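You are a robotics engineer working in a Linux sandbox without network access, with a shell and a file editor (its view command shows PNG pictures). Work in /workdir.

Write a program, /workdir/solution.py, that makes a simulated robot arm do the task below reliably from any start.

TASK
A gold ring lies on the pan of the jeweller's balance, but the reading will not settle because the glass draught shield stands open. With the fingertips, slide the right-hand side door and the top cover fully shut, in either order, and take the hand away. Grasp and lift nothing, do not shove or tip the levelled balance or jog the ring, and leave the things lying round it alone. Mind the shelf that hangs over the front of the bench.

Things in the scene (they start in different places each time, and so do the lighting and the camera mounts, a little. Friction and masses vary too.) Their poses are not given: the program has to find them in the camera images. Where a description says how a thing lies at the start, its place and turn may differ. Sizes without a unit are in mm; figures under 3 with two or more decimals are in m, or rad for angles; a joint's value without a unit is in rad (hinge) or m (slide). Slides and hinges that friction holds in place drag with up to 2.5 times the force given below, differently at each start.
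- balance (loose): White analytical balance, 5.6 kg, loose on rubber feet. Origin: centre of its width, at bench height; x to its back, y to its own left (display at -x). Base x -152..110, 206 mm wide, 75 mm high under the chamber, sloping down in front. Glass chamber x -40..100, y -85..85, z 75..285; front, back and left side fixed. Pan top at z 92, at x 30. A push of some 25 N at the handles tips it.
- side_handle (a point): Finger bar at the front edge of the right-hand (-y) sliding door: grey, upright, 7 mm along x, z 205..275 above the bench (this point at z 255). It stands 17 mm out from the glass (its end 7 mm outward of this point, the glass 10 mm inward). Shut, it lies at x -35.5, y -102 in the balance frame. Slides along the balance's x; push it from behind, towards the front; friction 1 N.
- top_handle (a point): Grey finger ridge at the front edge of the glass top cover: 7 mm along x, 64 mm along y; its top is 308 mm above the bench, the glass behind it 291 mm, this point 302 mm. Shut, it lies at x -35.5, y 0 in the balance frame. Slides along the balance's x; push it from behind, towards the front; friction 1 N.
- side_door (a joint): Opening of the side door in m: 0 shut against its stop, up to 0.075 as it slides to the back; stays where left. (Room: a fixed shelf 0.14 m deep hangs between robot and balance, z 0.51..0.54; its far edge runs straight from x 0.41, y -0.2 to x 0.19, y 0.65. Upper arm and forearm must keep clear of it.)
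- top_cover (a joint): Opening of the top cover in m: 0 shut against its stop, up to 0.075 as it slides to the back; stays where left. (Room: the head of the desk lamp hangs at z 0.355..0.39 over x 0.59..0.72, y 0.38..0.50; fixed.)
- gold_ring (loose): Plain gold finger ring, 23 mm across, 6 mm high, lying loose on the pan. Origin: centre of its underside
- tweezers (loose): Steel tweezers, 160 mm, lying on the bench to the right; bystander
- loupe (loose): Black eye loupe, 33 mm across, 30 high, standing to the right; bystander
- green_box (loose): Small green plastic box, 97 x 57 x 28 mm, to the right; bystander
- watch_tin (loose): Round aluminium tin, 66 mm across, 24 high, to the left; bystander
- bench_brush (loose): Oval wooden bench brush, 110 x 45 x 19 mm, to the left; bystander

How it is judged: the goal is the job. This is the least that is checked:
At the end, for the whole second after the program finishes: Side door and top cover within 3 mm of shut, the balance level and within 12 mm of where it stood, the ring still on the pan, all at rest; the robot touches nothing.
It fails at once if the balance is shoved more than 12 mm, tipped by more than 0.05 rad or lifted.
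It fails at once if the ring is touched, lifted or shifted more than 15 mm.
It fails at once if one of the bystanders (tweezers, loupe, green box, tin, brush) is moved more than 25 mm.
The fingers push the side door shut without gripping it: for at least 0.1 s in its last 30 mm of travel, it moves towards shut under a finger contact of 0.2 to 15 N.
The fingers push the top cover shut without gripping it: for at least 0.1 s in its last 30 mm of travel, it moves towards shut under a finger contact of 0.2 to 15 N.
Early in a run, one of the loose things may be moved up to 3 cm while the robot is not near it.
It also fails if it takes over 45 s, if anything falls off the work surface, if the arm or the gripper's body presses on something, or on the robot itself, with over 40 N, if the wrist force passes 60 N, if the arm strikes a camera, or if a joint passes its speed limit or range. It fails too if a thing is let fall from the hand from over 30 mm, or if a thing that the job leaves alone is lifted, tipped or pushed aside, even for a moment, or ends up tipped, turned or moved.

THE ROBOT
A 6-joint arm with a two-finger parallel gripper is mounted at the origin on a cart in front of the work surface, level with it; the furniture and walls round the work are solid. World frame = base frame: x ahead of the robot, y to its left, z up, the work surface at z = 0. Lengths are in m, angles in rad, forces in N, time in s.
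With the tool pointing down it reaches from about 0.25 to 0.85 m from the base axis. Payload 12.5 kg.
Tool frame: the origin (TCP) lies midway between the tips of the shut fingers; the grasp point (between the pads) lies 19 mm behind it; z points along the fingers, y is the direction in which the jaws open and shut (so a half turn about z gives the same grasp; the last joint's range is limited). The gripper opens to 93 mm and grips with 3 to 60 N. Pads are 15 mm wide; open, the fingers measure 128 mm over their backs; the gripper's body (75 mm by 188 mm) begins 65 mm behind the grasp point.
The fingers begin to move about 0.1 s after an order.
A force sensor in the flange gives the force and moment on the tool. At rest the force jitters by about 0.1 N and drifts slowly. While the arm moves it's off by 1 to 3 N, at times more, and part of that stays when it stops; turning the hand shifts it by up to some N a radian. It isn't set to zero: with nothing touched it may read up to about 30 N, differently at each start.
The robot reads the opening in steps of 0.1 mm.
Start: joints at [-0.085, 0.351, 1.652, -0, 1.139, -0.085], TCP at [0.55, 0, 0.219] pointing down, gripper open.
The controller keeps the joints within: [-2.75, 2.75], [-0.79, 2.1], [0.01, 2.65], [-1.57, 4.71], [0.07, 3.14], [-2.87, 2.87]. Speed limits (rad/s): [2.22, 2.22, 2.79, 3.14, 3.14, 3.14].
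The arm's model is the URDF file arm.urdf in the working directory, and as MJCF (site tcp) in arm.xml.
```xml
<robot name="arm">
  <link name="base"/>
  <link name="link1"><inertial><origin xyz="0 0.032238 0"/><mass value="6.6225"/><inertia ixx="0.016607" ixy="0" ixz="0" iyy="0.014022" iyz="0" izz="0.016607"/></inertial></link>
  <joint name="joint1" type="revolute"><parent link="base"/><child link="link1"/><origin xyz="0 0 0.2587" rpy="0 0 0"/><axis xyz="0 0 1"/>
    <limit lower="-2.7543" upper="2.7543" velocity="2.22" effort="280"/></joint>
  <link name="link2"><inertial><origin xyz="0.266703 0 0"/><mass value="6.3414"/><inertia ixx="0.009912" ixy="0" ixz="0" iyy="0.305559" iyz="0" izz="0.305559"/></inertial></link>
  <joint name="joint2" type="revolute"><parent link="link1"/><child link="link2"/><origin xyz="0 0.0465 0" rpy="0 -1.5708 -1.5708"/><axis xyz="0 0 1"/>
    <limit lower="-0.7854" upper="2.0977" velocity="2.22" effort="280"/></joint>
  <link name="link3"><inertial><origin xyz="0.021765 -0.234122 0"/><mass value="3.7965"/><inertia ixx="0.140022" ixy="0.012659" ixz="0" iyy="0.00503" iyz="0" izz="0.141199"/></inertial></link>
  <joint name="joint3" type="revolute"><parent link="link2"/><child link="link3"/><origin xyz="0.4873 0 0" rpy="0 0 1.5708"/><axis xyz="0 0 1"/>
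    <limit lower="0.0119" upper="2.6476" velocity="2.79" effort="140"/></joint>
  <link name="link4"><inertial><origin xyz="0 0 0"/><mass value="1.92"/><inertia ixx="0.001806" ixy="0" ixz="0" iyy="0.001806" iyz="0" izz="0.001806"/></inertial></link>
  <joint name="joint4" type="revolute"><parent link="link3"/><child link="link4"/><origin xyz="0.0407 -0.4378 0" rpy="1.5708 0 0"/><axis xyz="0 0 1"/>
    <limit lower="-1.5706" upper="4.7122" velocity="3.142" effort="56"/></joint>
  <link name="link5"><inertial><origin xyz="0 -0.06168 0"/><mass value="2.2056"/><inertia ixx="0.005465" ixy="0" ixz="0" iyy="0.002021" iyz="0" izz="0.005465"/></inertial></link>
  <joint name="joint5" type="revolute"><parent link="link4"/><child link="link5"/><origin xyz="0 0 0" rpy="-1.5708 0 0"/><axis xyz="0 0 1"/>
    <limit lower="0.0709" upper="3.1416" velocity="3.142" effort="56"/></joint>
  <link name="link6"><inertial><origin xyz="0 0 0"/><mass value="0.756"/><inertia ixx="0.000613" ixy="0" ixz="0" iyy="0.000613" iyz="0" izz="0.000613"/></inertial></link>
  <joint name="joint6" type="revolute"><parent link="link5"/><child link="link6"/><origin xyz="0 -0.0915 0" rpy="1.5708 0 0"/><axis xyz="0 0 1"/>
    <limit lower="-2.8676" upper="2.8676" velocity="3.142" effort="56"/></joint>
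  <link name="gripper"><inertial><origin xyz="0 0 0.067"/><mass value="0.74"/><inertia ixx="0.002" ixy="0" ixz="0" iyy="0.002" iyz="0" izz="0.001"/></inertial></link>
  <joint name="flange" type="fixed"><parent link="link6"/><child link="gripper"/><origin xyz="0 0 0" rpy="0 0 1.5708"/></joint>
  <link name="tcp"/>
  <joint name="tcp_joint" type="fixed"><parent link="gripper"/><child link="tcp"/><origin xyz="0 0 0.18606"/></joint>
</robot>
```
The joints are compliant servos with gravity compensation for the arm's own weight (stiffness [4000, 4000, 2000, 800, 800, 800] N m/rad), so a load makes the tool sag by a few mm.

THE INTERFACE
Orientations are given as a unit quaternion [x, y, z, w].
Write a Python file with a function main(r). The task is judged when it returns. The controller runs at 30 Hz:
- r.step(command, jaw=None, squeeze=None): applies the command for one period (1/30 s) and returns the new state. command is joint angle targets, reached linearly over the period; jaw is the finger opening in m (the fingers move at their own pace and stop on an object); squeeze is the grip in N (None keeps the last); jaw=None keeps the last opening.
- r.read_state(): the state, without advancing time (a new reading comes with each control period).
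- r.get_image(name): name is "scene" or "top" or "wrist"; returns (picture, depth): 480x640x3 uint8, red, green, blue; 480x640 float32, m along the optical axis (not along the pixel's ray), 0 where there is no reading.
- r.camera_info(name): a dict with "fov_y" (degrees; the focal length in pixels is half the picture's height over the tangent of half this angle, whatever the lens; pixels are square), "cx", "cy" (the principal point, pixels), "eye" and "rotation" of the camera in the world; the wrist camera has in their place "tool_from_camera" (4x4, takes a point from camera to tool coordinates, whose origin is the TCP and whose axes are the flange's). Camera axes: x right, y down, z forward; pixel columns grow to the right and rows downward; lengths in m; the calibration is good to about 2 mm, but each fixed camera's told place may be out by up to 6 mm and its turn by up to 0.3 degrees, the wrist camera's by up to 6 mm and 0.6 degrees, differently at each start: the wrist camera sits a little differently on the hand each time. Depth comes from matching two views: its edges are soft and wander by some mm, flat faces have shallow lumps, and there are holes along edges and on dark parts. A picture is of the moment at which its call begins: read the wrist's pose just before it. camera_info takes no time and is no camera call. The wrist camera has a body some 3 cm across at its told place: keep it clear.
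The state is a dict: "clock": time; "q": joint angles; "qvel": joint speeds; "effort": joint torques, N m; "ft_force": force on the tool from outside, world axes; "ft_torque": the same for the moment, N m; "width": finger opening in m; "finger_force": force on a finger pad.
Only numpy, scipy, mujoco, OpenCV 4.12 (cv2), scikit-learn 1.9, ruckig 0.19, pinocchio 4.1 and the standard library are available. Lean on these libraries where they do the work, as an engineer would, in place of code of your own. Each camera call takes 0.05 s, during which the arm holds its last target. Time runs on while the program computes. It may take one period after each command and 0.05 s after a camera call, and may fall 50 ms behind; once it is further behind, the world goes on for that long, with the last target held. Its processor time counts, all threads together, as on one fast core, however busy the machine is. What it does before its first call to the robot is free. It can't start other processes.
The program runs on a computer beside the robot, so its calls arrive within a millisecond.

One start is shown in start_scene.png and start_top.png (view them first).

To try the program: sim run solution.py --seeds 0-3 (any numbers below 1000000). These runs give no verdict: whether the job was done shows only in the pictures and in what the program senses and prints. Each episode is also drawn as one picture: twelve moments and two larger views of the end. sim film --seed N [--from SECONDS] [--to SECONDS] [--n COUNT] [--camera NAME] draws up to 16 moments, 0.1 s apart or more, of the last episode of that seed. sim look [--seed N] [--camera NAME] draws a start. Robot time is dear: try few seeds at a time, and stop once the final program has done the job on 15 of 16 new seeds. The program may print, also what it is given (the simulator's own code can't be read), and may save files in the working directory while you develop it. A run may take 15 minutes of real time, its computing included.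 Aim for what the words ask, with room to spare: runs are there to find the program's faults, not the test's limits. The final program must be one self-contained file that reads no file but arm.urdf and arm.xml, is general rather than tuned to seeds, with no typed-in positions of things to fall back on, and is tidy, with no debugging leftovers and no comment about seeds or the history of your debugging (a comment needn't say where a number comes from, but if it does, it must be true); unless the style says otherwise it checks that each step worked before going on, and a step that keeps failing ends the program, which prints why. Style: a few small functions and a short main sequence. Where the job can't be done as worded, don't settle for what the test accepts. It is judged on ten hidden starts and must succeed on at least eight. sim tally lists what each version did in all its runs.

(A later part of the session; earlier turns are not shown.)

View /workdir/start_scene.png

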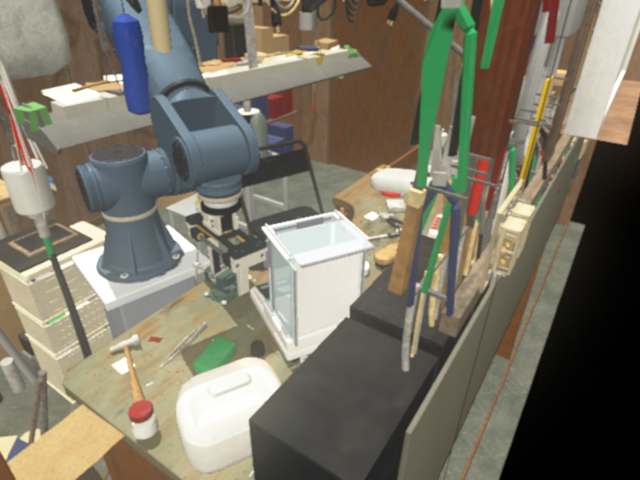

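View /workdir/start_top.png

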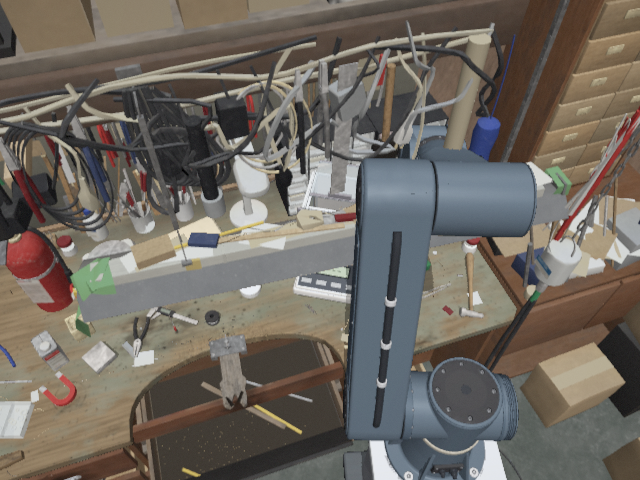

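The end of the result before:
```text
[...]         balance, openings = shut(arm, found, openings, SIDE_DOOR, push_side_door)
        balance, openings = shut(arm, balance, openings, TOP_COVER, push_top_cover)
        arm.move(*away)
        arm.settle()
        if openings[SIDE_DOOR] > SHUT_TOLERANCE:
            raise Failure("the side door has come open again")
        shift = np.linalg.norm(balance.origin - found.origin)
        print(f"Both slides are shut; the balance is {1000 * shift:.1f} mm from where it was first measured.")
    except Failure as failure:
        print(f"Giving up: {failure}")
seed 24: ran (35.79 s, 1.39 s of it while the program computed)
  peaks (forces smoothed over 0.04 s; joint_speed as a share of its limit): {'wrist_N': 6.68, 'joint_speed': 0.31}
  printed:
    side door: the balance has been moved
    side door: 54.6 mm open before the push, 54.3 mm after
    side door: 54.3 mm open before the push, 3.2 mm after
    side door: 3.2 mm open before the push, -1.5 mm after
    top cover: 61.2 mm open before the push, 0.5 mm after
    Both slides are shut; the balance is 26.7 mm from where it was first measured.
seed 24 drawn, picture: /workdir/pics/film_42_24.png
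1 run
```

```bash
cd /workdir; sim run solution.py --seeds 100-107
```

```text
seed 100: ran (27.0 s, 0.83 s of it while the program computed)
  peaks (forces smoothed over 0.04 s; joint_speed as a share of its limit): {'wrist_N': 7.02, 'joint_speed': 0.22}
  printed:
    side door: 51.7 mm open before the push, 0.0 mm after
    top cover: 35.8 mm open before the push, -1.4 mm after
    Both slides are shut; the balance is 0.8 mm from where it was first measured.
seed 101: ran (26.83 s, 0.83 s of it while the program computed)
  peaks (forces smoothed over 0.04 s; joint_speed as a share of its limit): {'wrist_N': 7.96, 'joint_speed': 0.3}
  printed:
    side door: 61.7 mm open before the push, -0.8 mm after
    top cover: 37.1 mm open before the push, -2.9 mm after
    Both slides are shut; the balance is 2.1 mm from where it was first measured.
seed 102: ran (25.04 s, 0.84 s of it while the program computed)
  peaks (forces smoothed over 0.04 s; joint_speed as a share of its limit): {'wrist_N': 7.35, 'joint_speed': 0.29}
  printed:
    side door: 61.7 mm open before the push, -1.4 mm after
    top cover: 37.4 mm open before the push, -0.8 mm after
    Both slides are shut; the balance is 1.2 mm from where it was first measured.
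seed 103: ran (27.5 s, 0.77 s of it while the program computed)
  peaks (forces smoothed over 0.04 s; joint_speed as a share of its limit): {'wrist_N': 6.48, 'joint_speed': 0.31}
  printed:
    side door: 51.6 mm open before the push, -1.7 mm after
    top cover: 45.7 mm open before the push, -0.6 mm after
    Both slides are shut; the balance is 0.8 mm from where it was first measured.
seed 104: ran (27.1 s, 0.87 s of it while the program computed)
  peaks (forces smoothed over 0.04 s; joint_speed as a share of its limit): {'wrist_N': 6.46, 'joint_speed': 0.23}
  printed:
    side door: 50.9 mm open before the push, 0.8 mm after
    top cover: 60.9 mm open before the push, -0.1 mm after
    Both slides are shut; the balance is 0.1 mm from where it was first measured.
seed 105: ran (27.67 s, 0.88 s of it while the program computed)
  peaks (forces smoothed over 0.04 s; joint_speed as a share of its limit): {'wrist_N': 6.27, 'joint_speed': 0.23}
  printed:
    side door: 48.7 mm open before the push, -1.5 mm after
    top cover: 39.7 mm open before the push, -1.9 mm after
    Both slides are shut; the balance is 0.7 mm from where it was first measured.
seed 106: ran (24.46 s, 0.69 s of it while the program computed)
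  peaks (forces smoothed over 0.04 s; joint_speed as a share of its limit): {'wrist_N': 7.11, 'joint_speed': 0.38}
  printed:
    side door: 40.0 mm open before the push, -0.5 mm after
    top cover: 31.2 mm open before the push, 0.7 mm after
    Both slides are shut; the balance is 1.0 mm from where it was first measured.
seed 107: ran (25.72 s, 0.85 s of it while the program computed)
  peaks (forces smoothed over 0.04 s; joint_speed as a share of its limit): {'wrist_N': 6.92, 'joint_speed': 0.33}
  printed:
    side door: 33.3 mm open before the push, -0.8 mm after
    top cover: 61.0 mm open before the push, -0.7 mm after
    Both slides are shut; the balance is 0.9 mm from where it was first measured.
seed 100 drawn, picture: /workdir/pics/film_50_100.png
seed 101 drawn, picture: /workdir/pics/film_50_101.png
seed 102 drawn, picture: /workdir/pics/film_50_102.png
seed 103 drawn, picture: /workdir/pics/film_50_103.png
seed 104 drawn, picture: /workdir/pics/film_50_104.png
seed 105 drawn, picture: /workdir/pics/film_50_105.png
seed 106 drawn, picture: /workdir/pics/film_50_106.png
seed 107 drawn, picture: /workdir/pics/film_50_107.png
8 run
```

```bash
cd /workdir; sim run solution.py --seeds 108-115 | grep -v drawn; python - <<'E'
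import cv2,glob,numpy as np
A=[];B=[]
for s in range(100,116):
    im=cv2.imread(glob.glob(f'pics/film_*_{s}.png')[0])
    crop=lambda x,y:cv2.resize(im[y+60:y+190,x+70:x+210],None,fx=1.65,fy=1.65,interpolation=cv2.INTER_CUBIC)
    A.append(np.hstack([crop(0,0),crop(900,450)]))
cv2.imwrite('dev/o.png',np.vstack([np.hstack(A[i:i+4]) for i in range(0,16,4)]))
E
```

View /workdir/dev/o.png

```text
seed 108: ran (26.28 s, 0.88 s of it while the program computed)
  peaks (forces smoothed over 0.04 s; joint_speed as a share of its limit): {'wrist_N': 6.16, 'joint_speed': 0.31}
  printed:
    side door: 44.1 mm open before the push, -1.0 mm after
    top cover: 53.4 mm open before the push, 0.1 mm after
    Both slides are shut; the balance is 0.8 mm from where it was first measured.
seed 109: ran (28.23 s, 0.83 s of it while the program computed)
  peaks (forces smoothed over 0.04 s; joint_speed as a share of its limit): {'wrist_N': 7.52, 'joint_speed': 0.3}
  printed:
    side door: 47.4 mm open before the push, -0.9 mm after
    top cover: 67.5 mm open before the push, -4.5 mm after
    Both slides are shut; the balance is 3.4 mm from where it was first measured.
seed 110: ran (25.74 s, 0.88 s of it while the program computed)
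  peaks (forces smoothed over 0.04 s; joint_speed as a share of its limit): {'wrist_N': 7.37, 'joint_speed': 0.31}
  printed:
    side door: 29.1 mm open before the push, -2.0 mm after
    top cover: 46.0 mm open before the push, -5.4 mm after
    Both slides are shut; the balance is 3.9 mm from where it was first measured.
seed 111: ran (25.2 s, 0.8 s of it while the program computed)
  peaks (forces smoothed over 0.04 s; joint_speed as a share of its limit): {'wrist_N': 7.59, 'joint_speed': 0.38}
  printed:
    side door: 36.6 mm open before the push, -1.3 mm after
    top cover: 37.3 mm open before the push, 0.7 mm after
    Both slides are shut; the balance is 0.8 mm from where it was first measured.
seed 112: ran (26.99 s, 0.89 s of it while the program computed)
  peaks (forces smoothed over 0.04 s; joint_speed as a share of its limit): {'wrist_N': 6.74, 'joint_speed': 0.28}
  printed:
    side door: 38.1 mm open before the push, -0.6 mm after
    top cover: 56.9 mm open before the push, -3.3 mm after
    Both slides are shut; the balance is 2.9 mm from where it was first measured.
seed 113: ran (25.05 s, 0.78 s of it while the program computed)
  peaks (forces smoothed over 0.04 s; joint_speed as a share of its limit): {'wrist_N': 7.4, 'joint_speed': 0.33}
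  printed:
    side door: 29.2 mm open before the push, -1.2 mm after
    top cover: 56.7 mm open before the push, 0.1 mm after
    Both slides are shut; the balance is 1.1 mm from where it was first measured.
seed 114: ran (26.65 s, 0.75 s of it while the program computed)
  peaks (forces smoothed over 0.04 s; joint_speed as a share of its limit): {'wrist_N': 6.71, 'joint_speed': 0.39}
  printed:
    side door: 58.9 mm open before the push, -0.6 mm after
    top cover: 33.3 mm open before the push, 0.6 mm after
    Both slides are shut; the balance is 0.8 mm from where it was first measured.
seed 115: ran (25.23 s, 0.73 s of it while the program computed)
  peaks (forces smoothed over 0.04 s; joint_speed as a share of its limit): {'wrist_N': 6.85, 'joint_speed': 0.38}
  printed:
    side door: 36.6 mm open before the push, -1.3 mm after
    top cover: 46.3 mm open before the push, 0.7 mm after
    Both slides are shut; the balance is 1.2 mm from where it was first measured.
8 run
```

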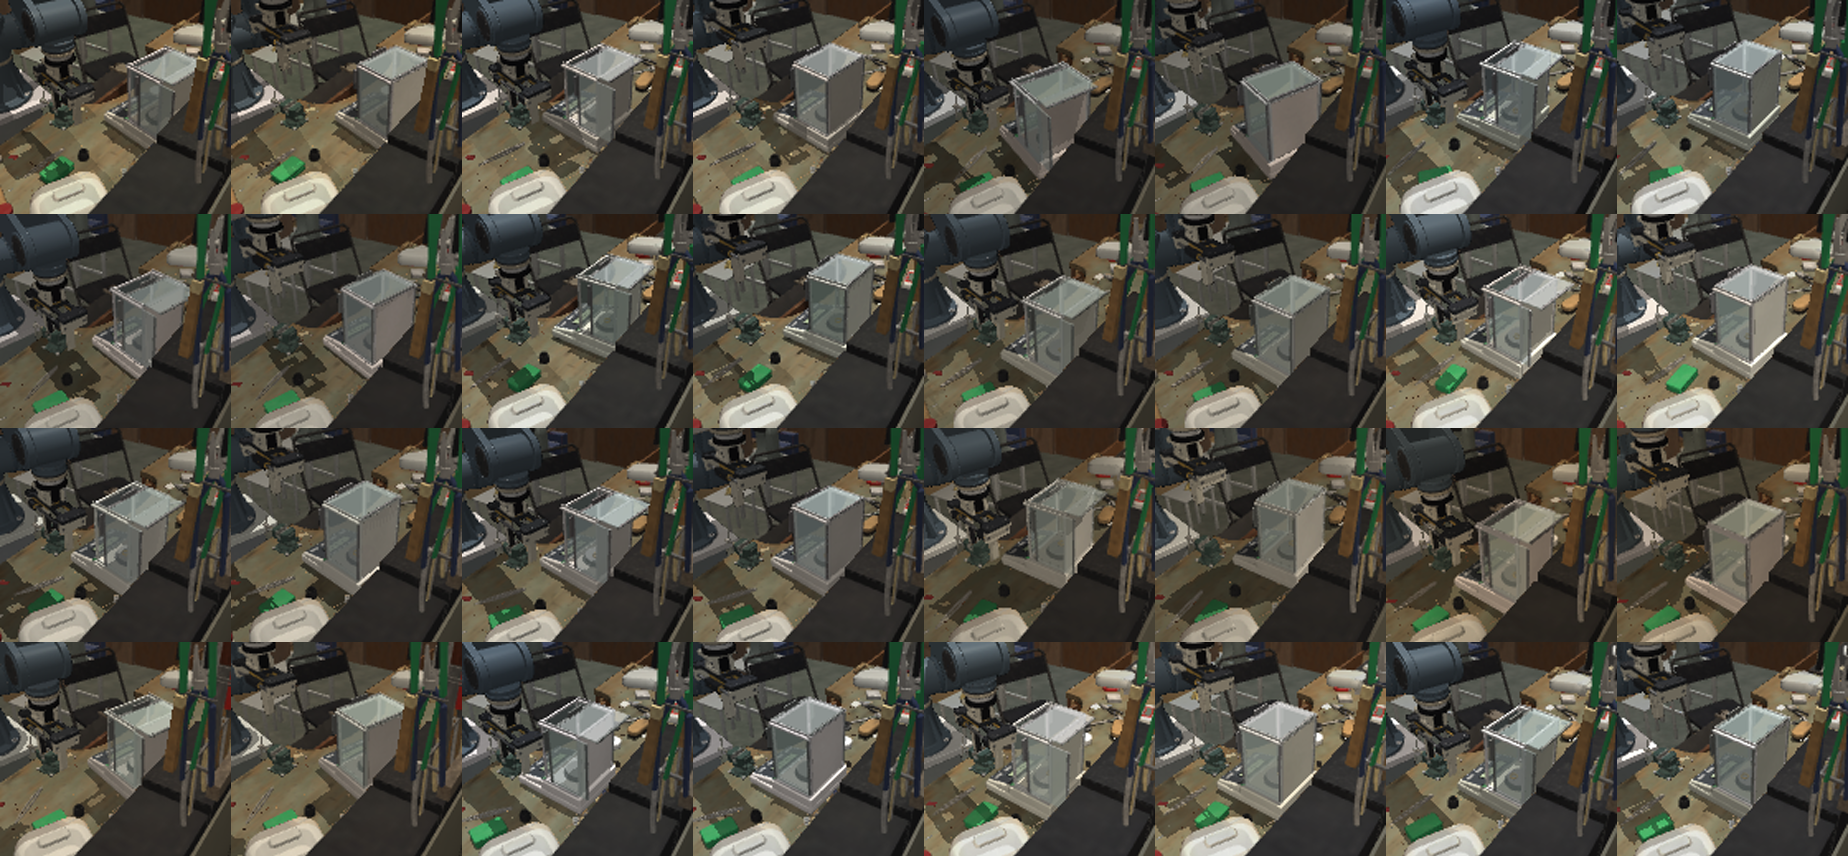

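```bash
cd /workdir; sim film --seed 110 --from 2.8 --to 22.3 --n 16 --camera wrist; sim film --seed 110 --from 0 --to 25.5 --n 2 --camera top; sim film --seed 109 --from 0 --to 28 --n 2 --camera top; sim tally; python -c "
import cv2,glob
for f in glob.glob('pics/part*'):print(f,cv2.imread(f).shape)"
```

```text
picture: /workdir/pics/part_1_110.png
picture: /workdir/pics/part_2_110.png
picture: /workdir/pics/part_3_109.png
version 1, dev/dump.py: 4 runs, on seeds 0-3; peak wrist force 0 N, highest fall 0 mm, largest shift of a thing to be left alone 0 mm
version 2, dev/draft.py: 3 runs, on seeds 0-1,18; peak wrist force 1 N, highest fall 0 mm, largest shift of a thing to be left alone 0 mm
version 3, solution.py: 2 runs, on seeds 0-1; peak wrist force 7 N, highest fall 0 mm, largest shift of a thing to be left alone 0 mm
version 4, solution.py: 4 runs, on seeds 11,16-18; peak wrist force 7 N, highest fall 0 mm, largest shift of a thing to be left alone 0 mm
version 5, dev/survey.py: 24 runs, on seeds 20-43; peak wrist force 0 N, highest fall 0 mm, largest shift of a thing to be left alone 0 mm
version 6, solution.py: 4 runs, on seeds 20-23; peak wrist force 8 N, highest fall 0 mm, largest shift of a thing to be left alone 0 mm
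version 7, dev/fault.py: 1 runs, on seeds 24; peak wrist force 7 N, highest fall 0 mm, largest shift of a thing to be left alone 0 mm
version 8, solution.py as it stands: 16 runs, on seeds 100-115; peak wrist force 8 N, highest fall 0 mm, largest shift of a thing to be left alone 0 mm
pics/part_3_109.png (450, 1200, 3)
pics/part_0_1.png (675, 1200, 3)
pics/part_1_110.png (900, 1200, 3)
pics/part_2_110.png (450, 1200, 3)
```

View /workdir/pics/part_1_110.png

```bash
cd /workdir; sim film --seed 110 --from 0 --to 25.5 --n 2 --camera scene; sim film --seed 109 --from 0 --to 28 --n 2 --camera scene; python -c "
import cv2,numpy as np
R=[]
for f in ['pics/part_4_110.png','pics/part_5_109.png']:
    im=cv2.imread(f);a,b=im[150:330,220:400],im[150:330,820:1000]
    R.append(cv2.resize(np.hstack([a,b,np.clip(cv2.absdiff(a,b).astype(int)*4,0,255).astype(np.uint8)]),None,fx=3,fy=3,interpolation=cv2.INTER_CUBIC))
cv2.imwrite('dev/o.png',np.vstack(R))"
```

View /workdir/dev/o.png

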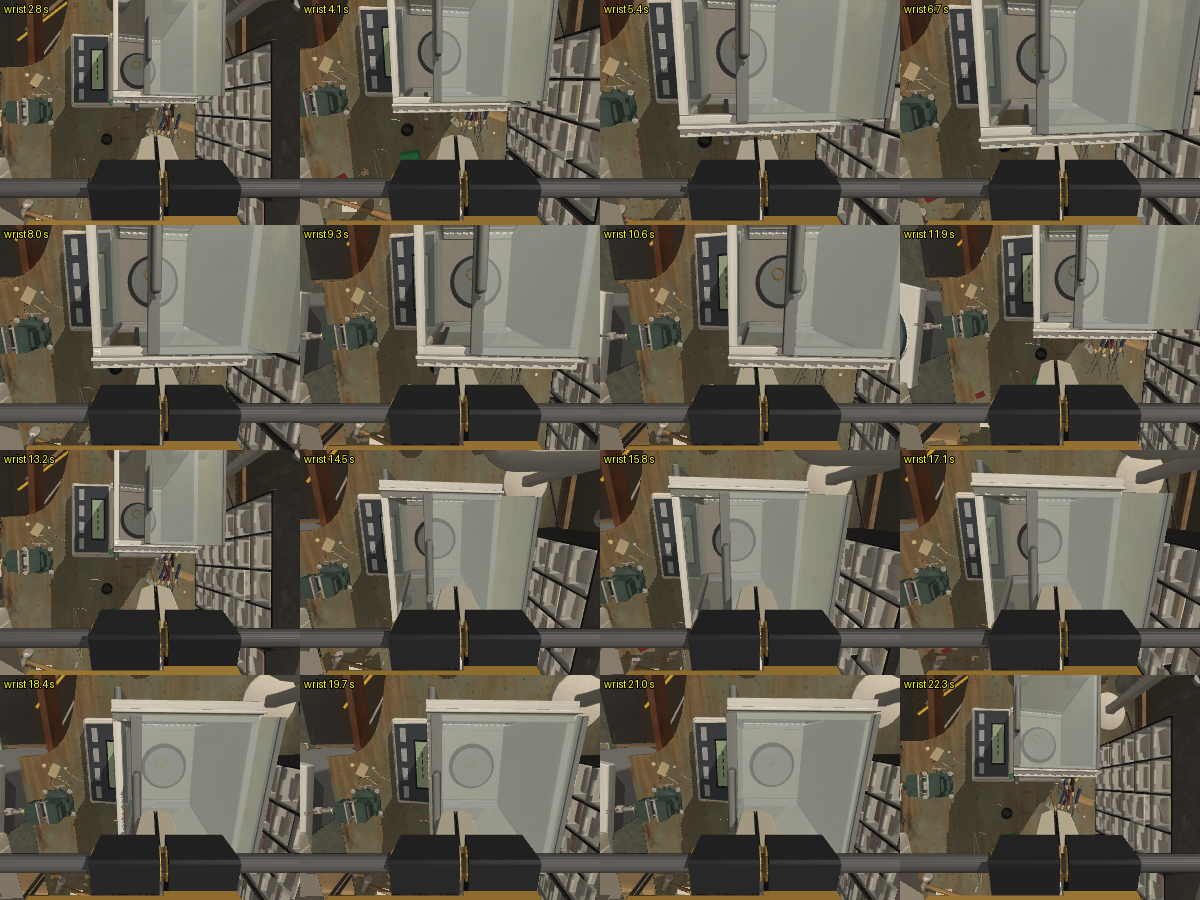

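```text
picture: /workdir/pics/part_4_110.png
picture: /workdir/pics/part_5_109.png
```

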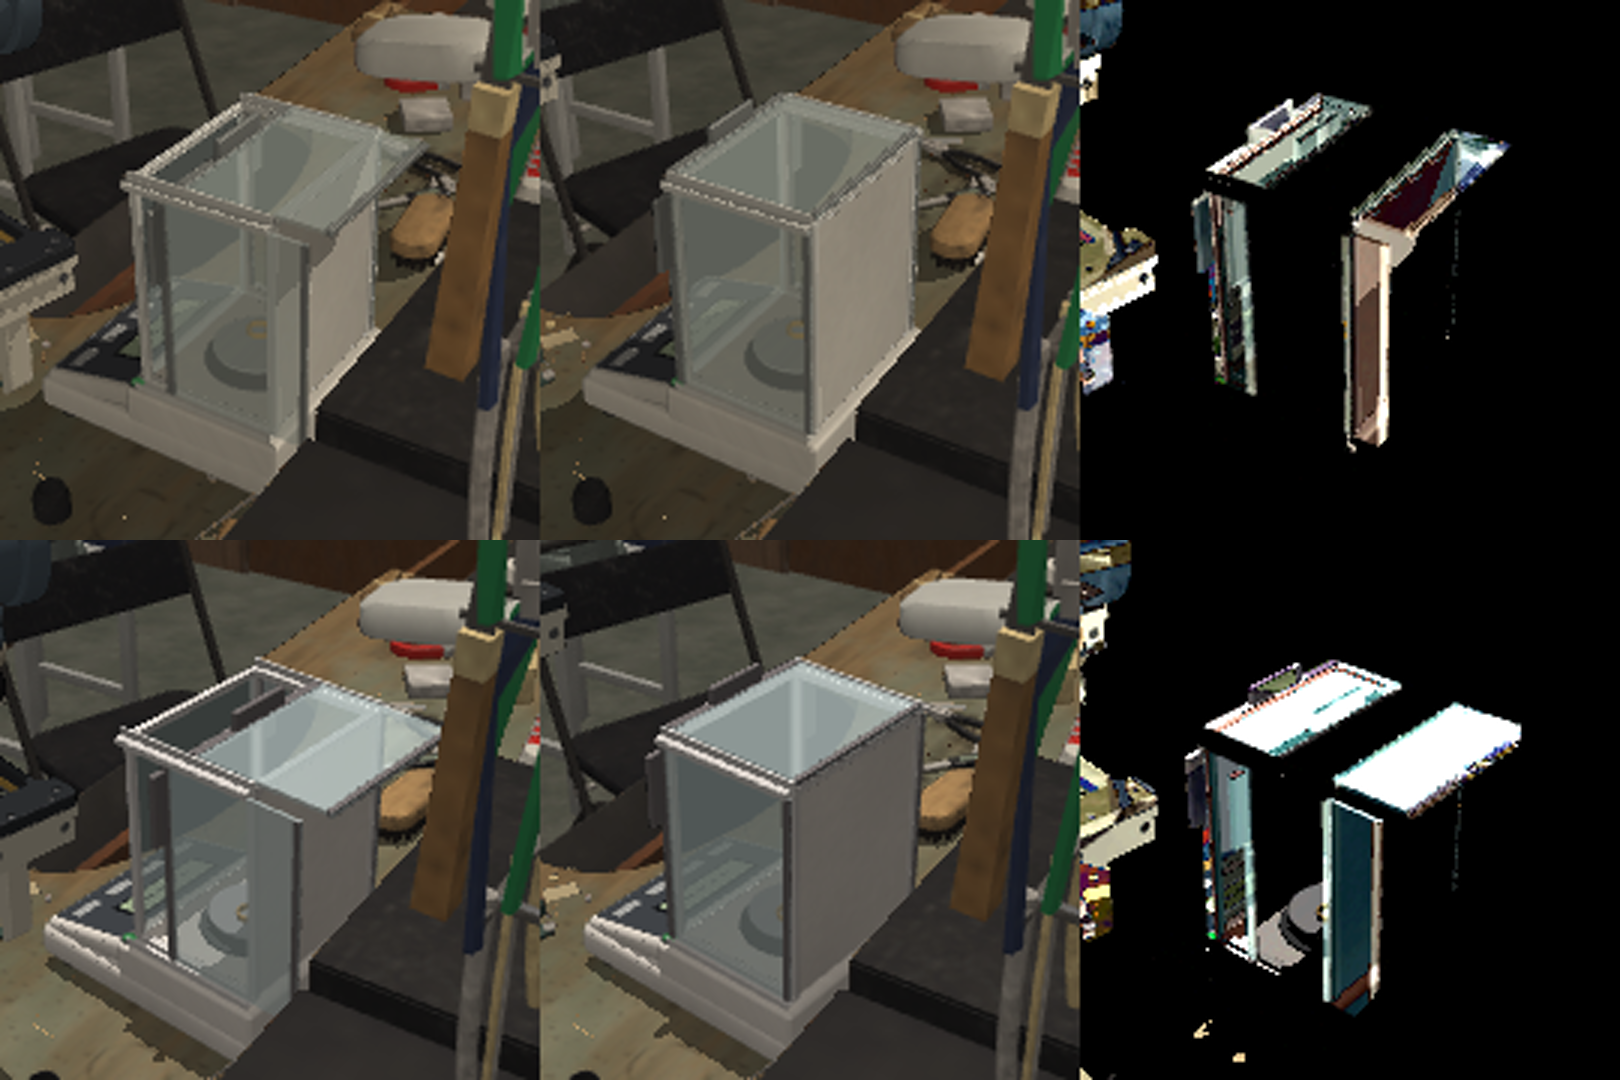

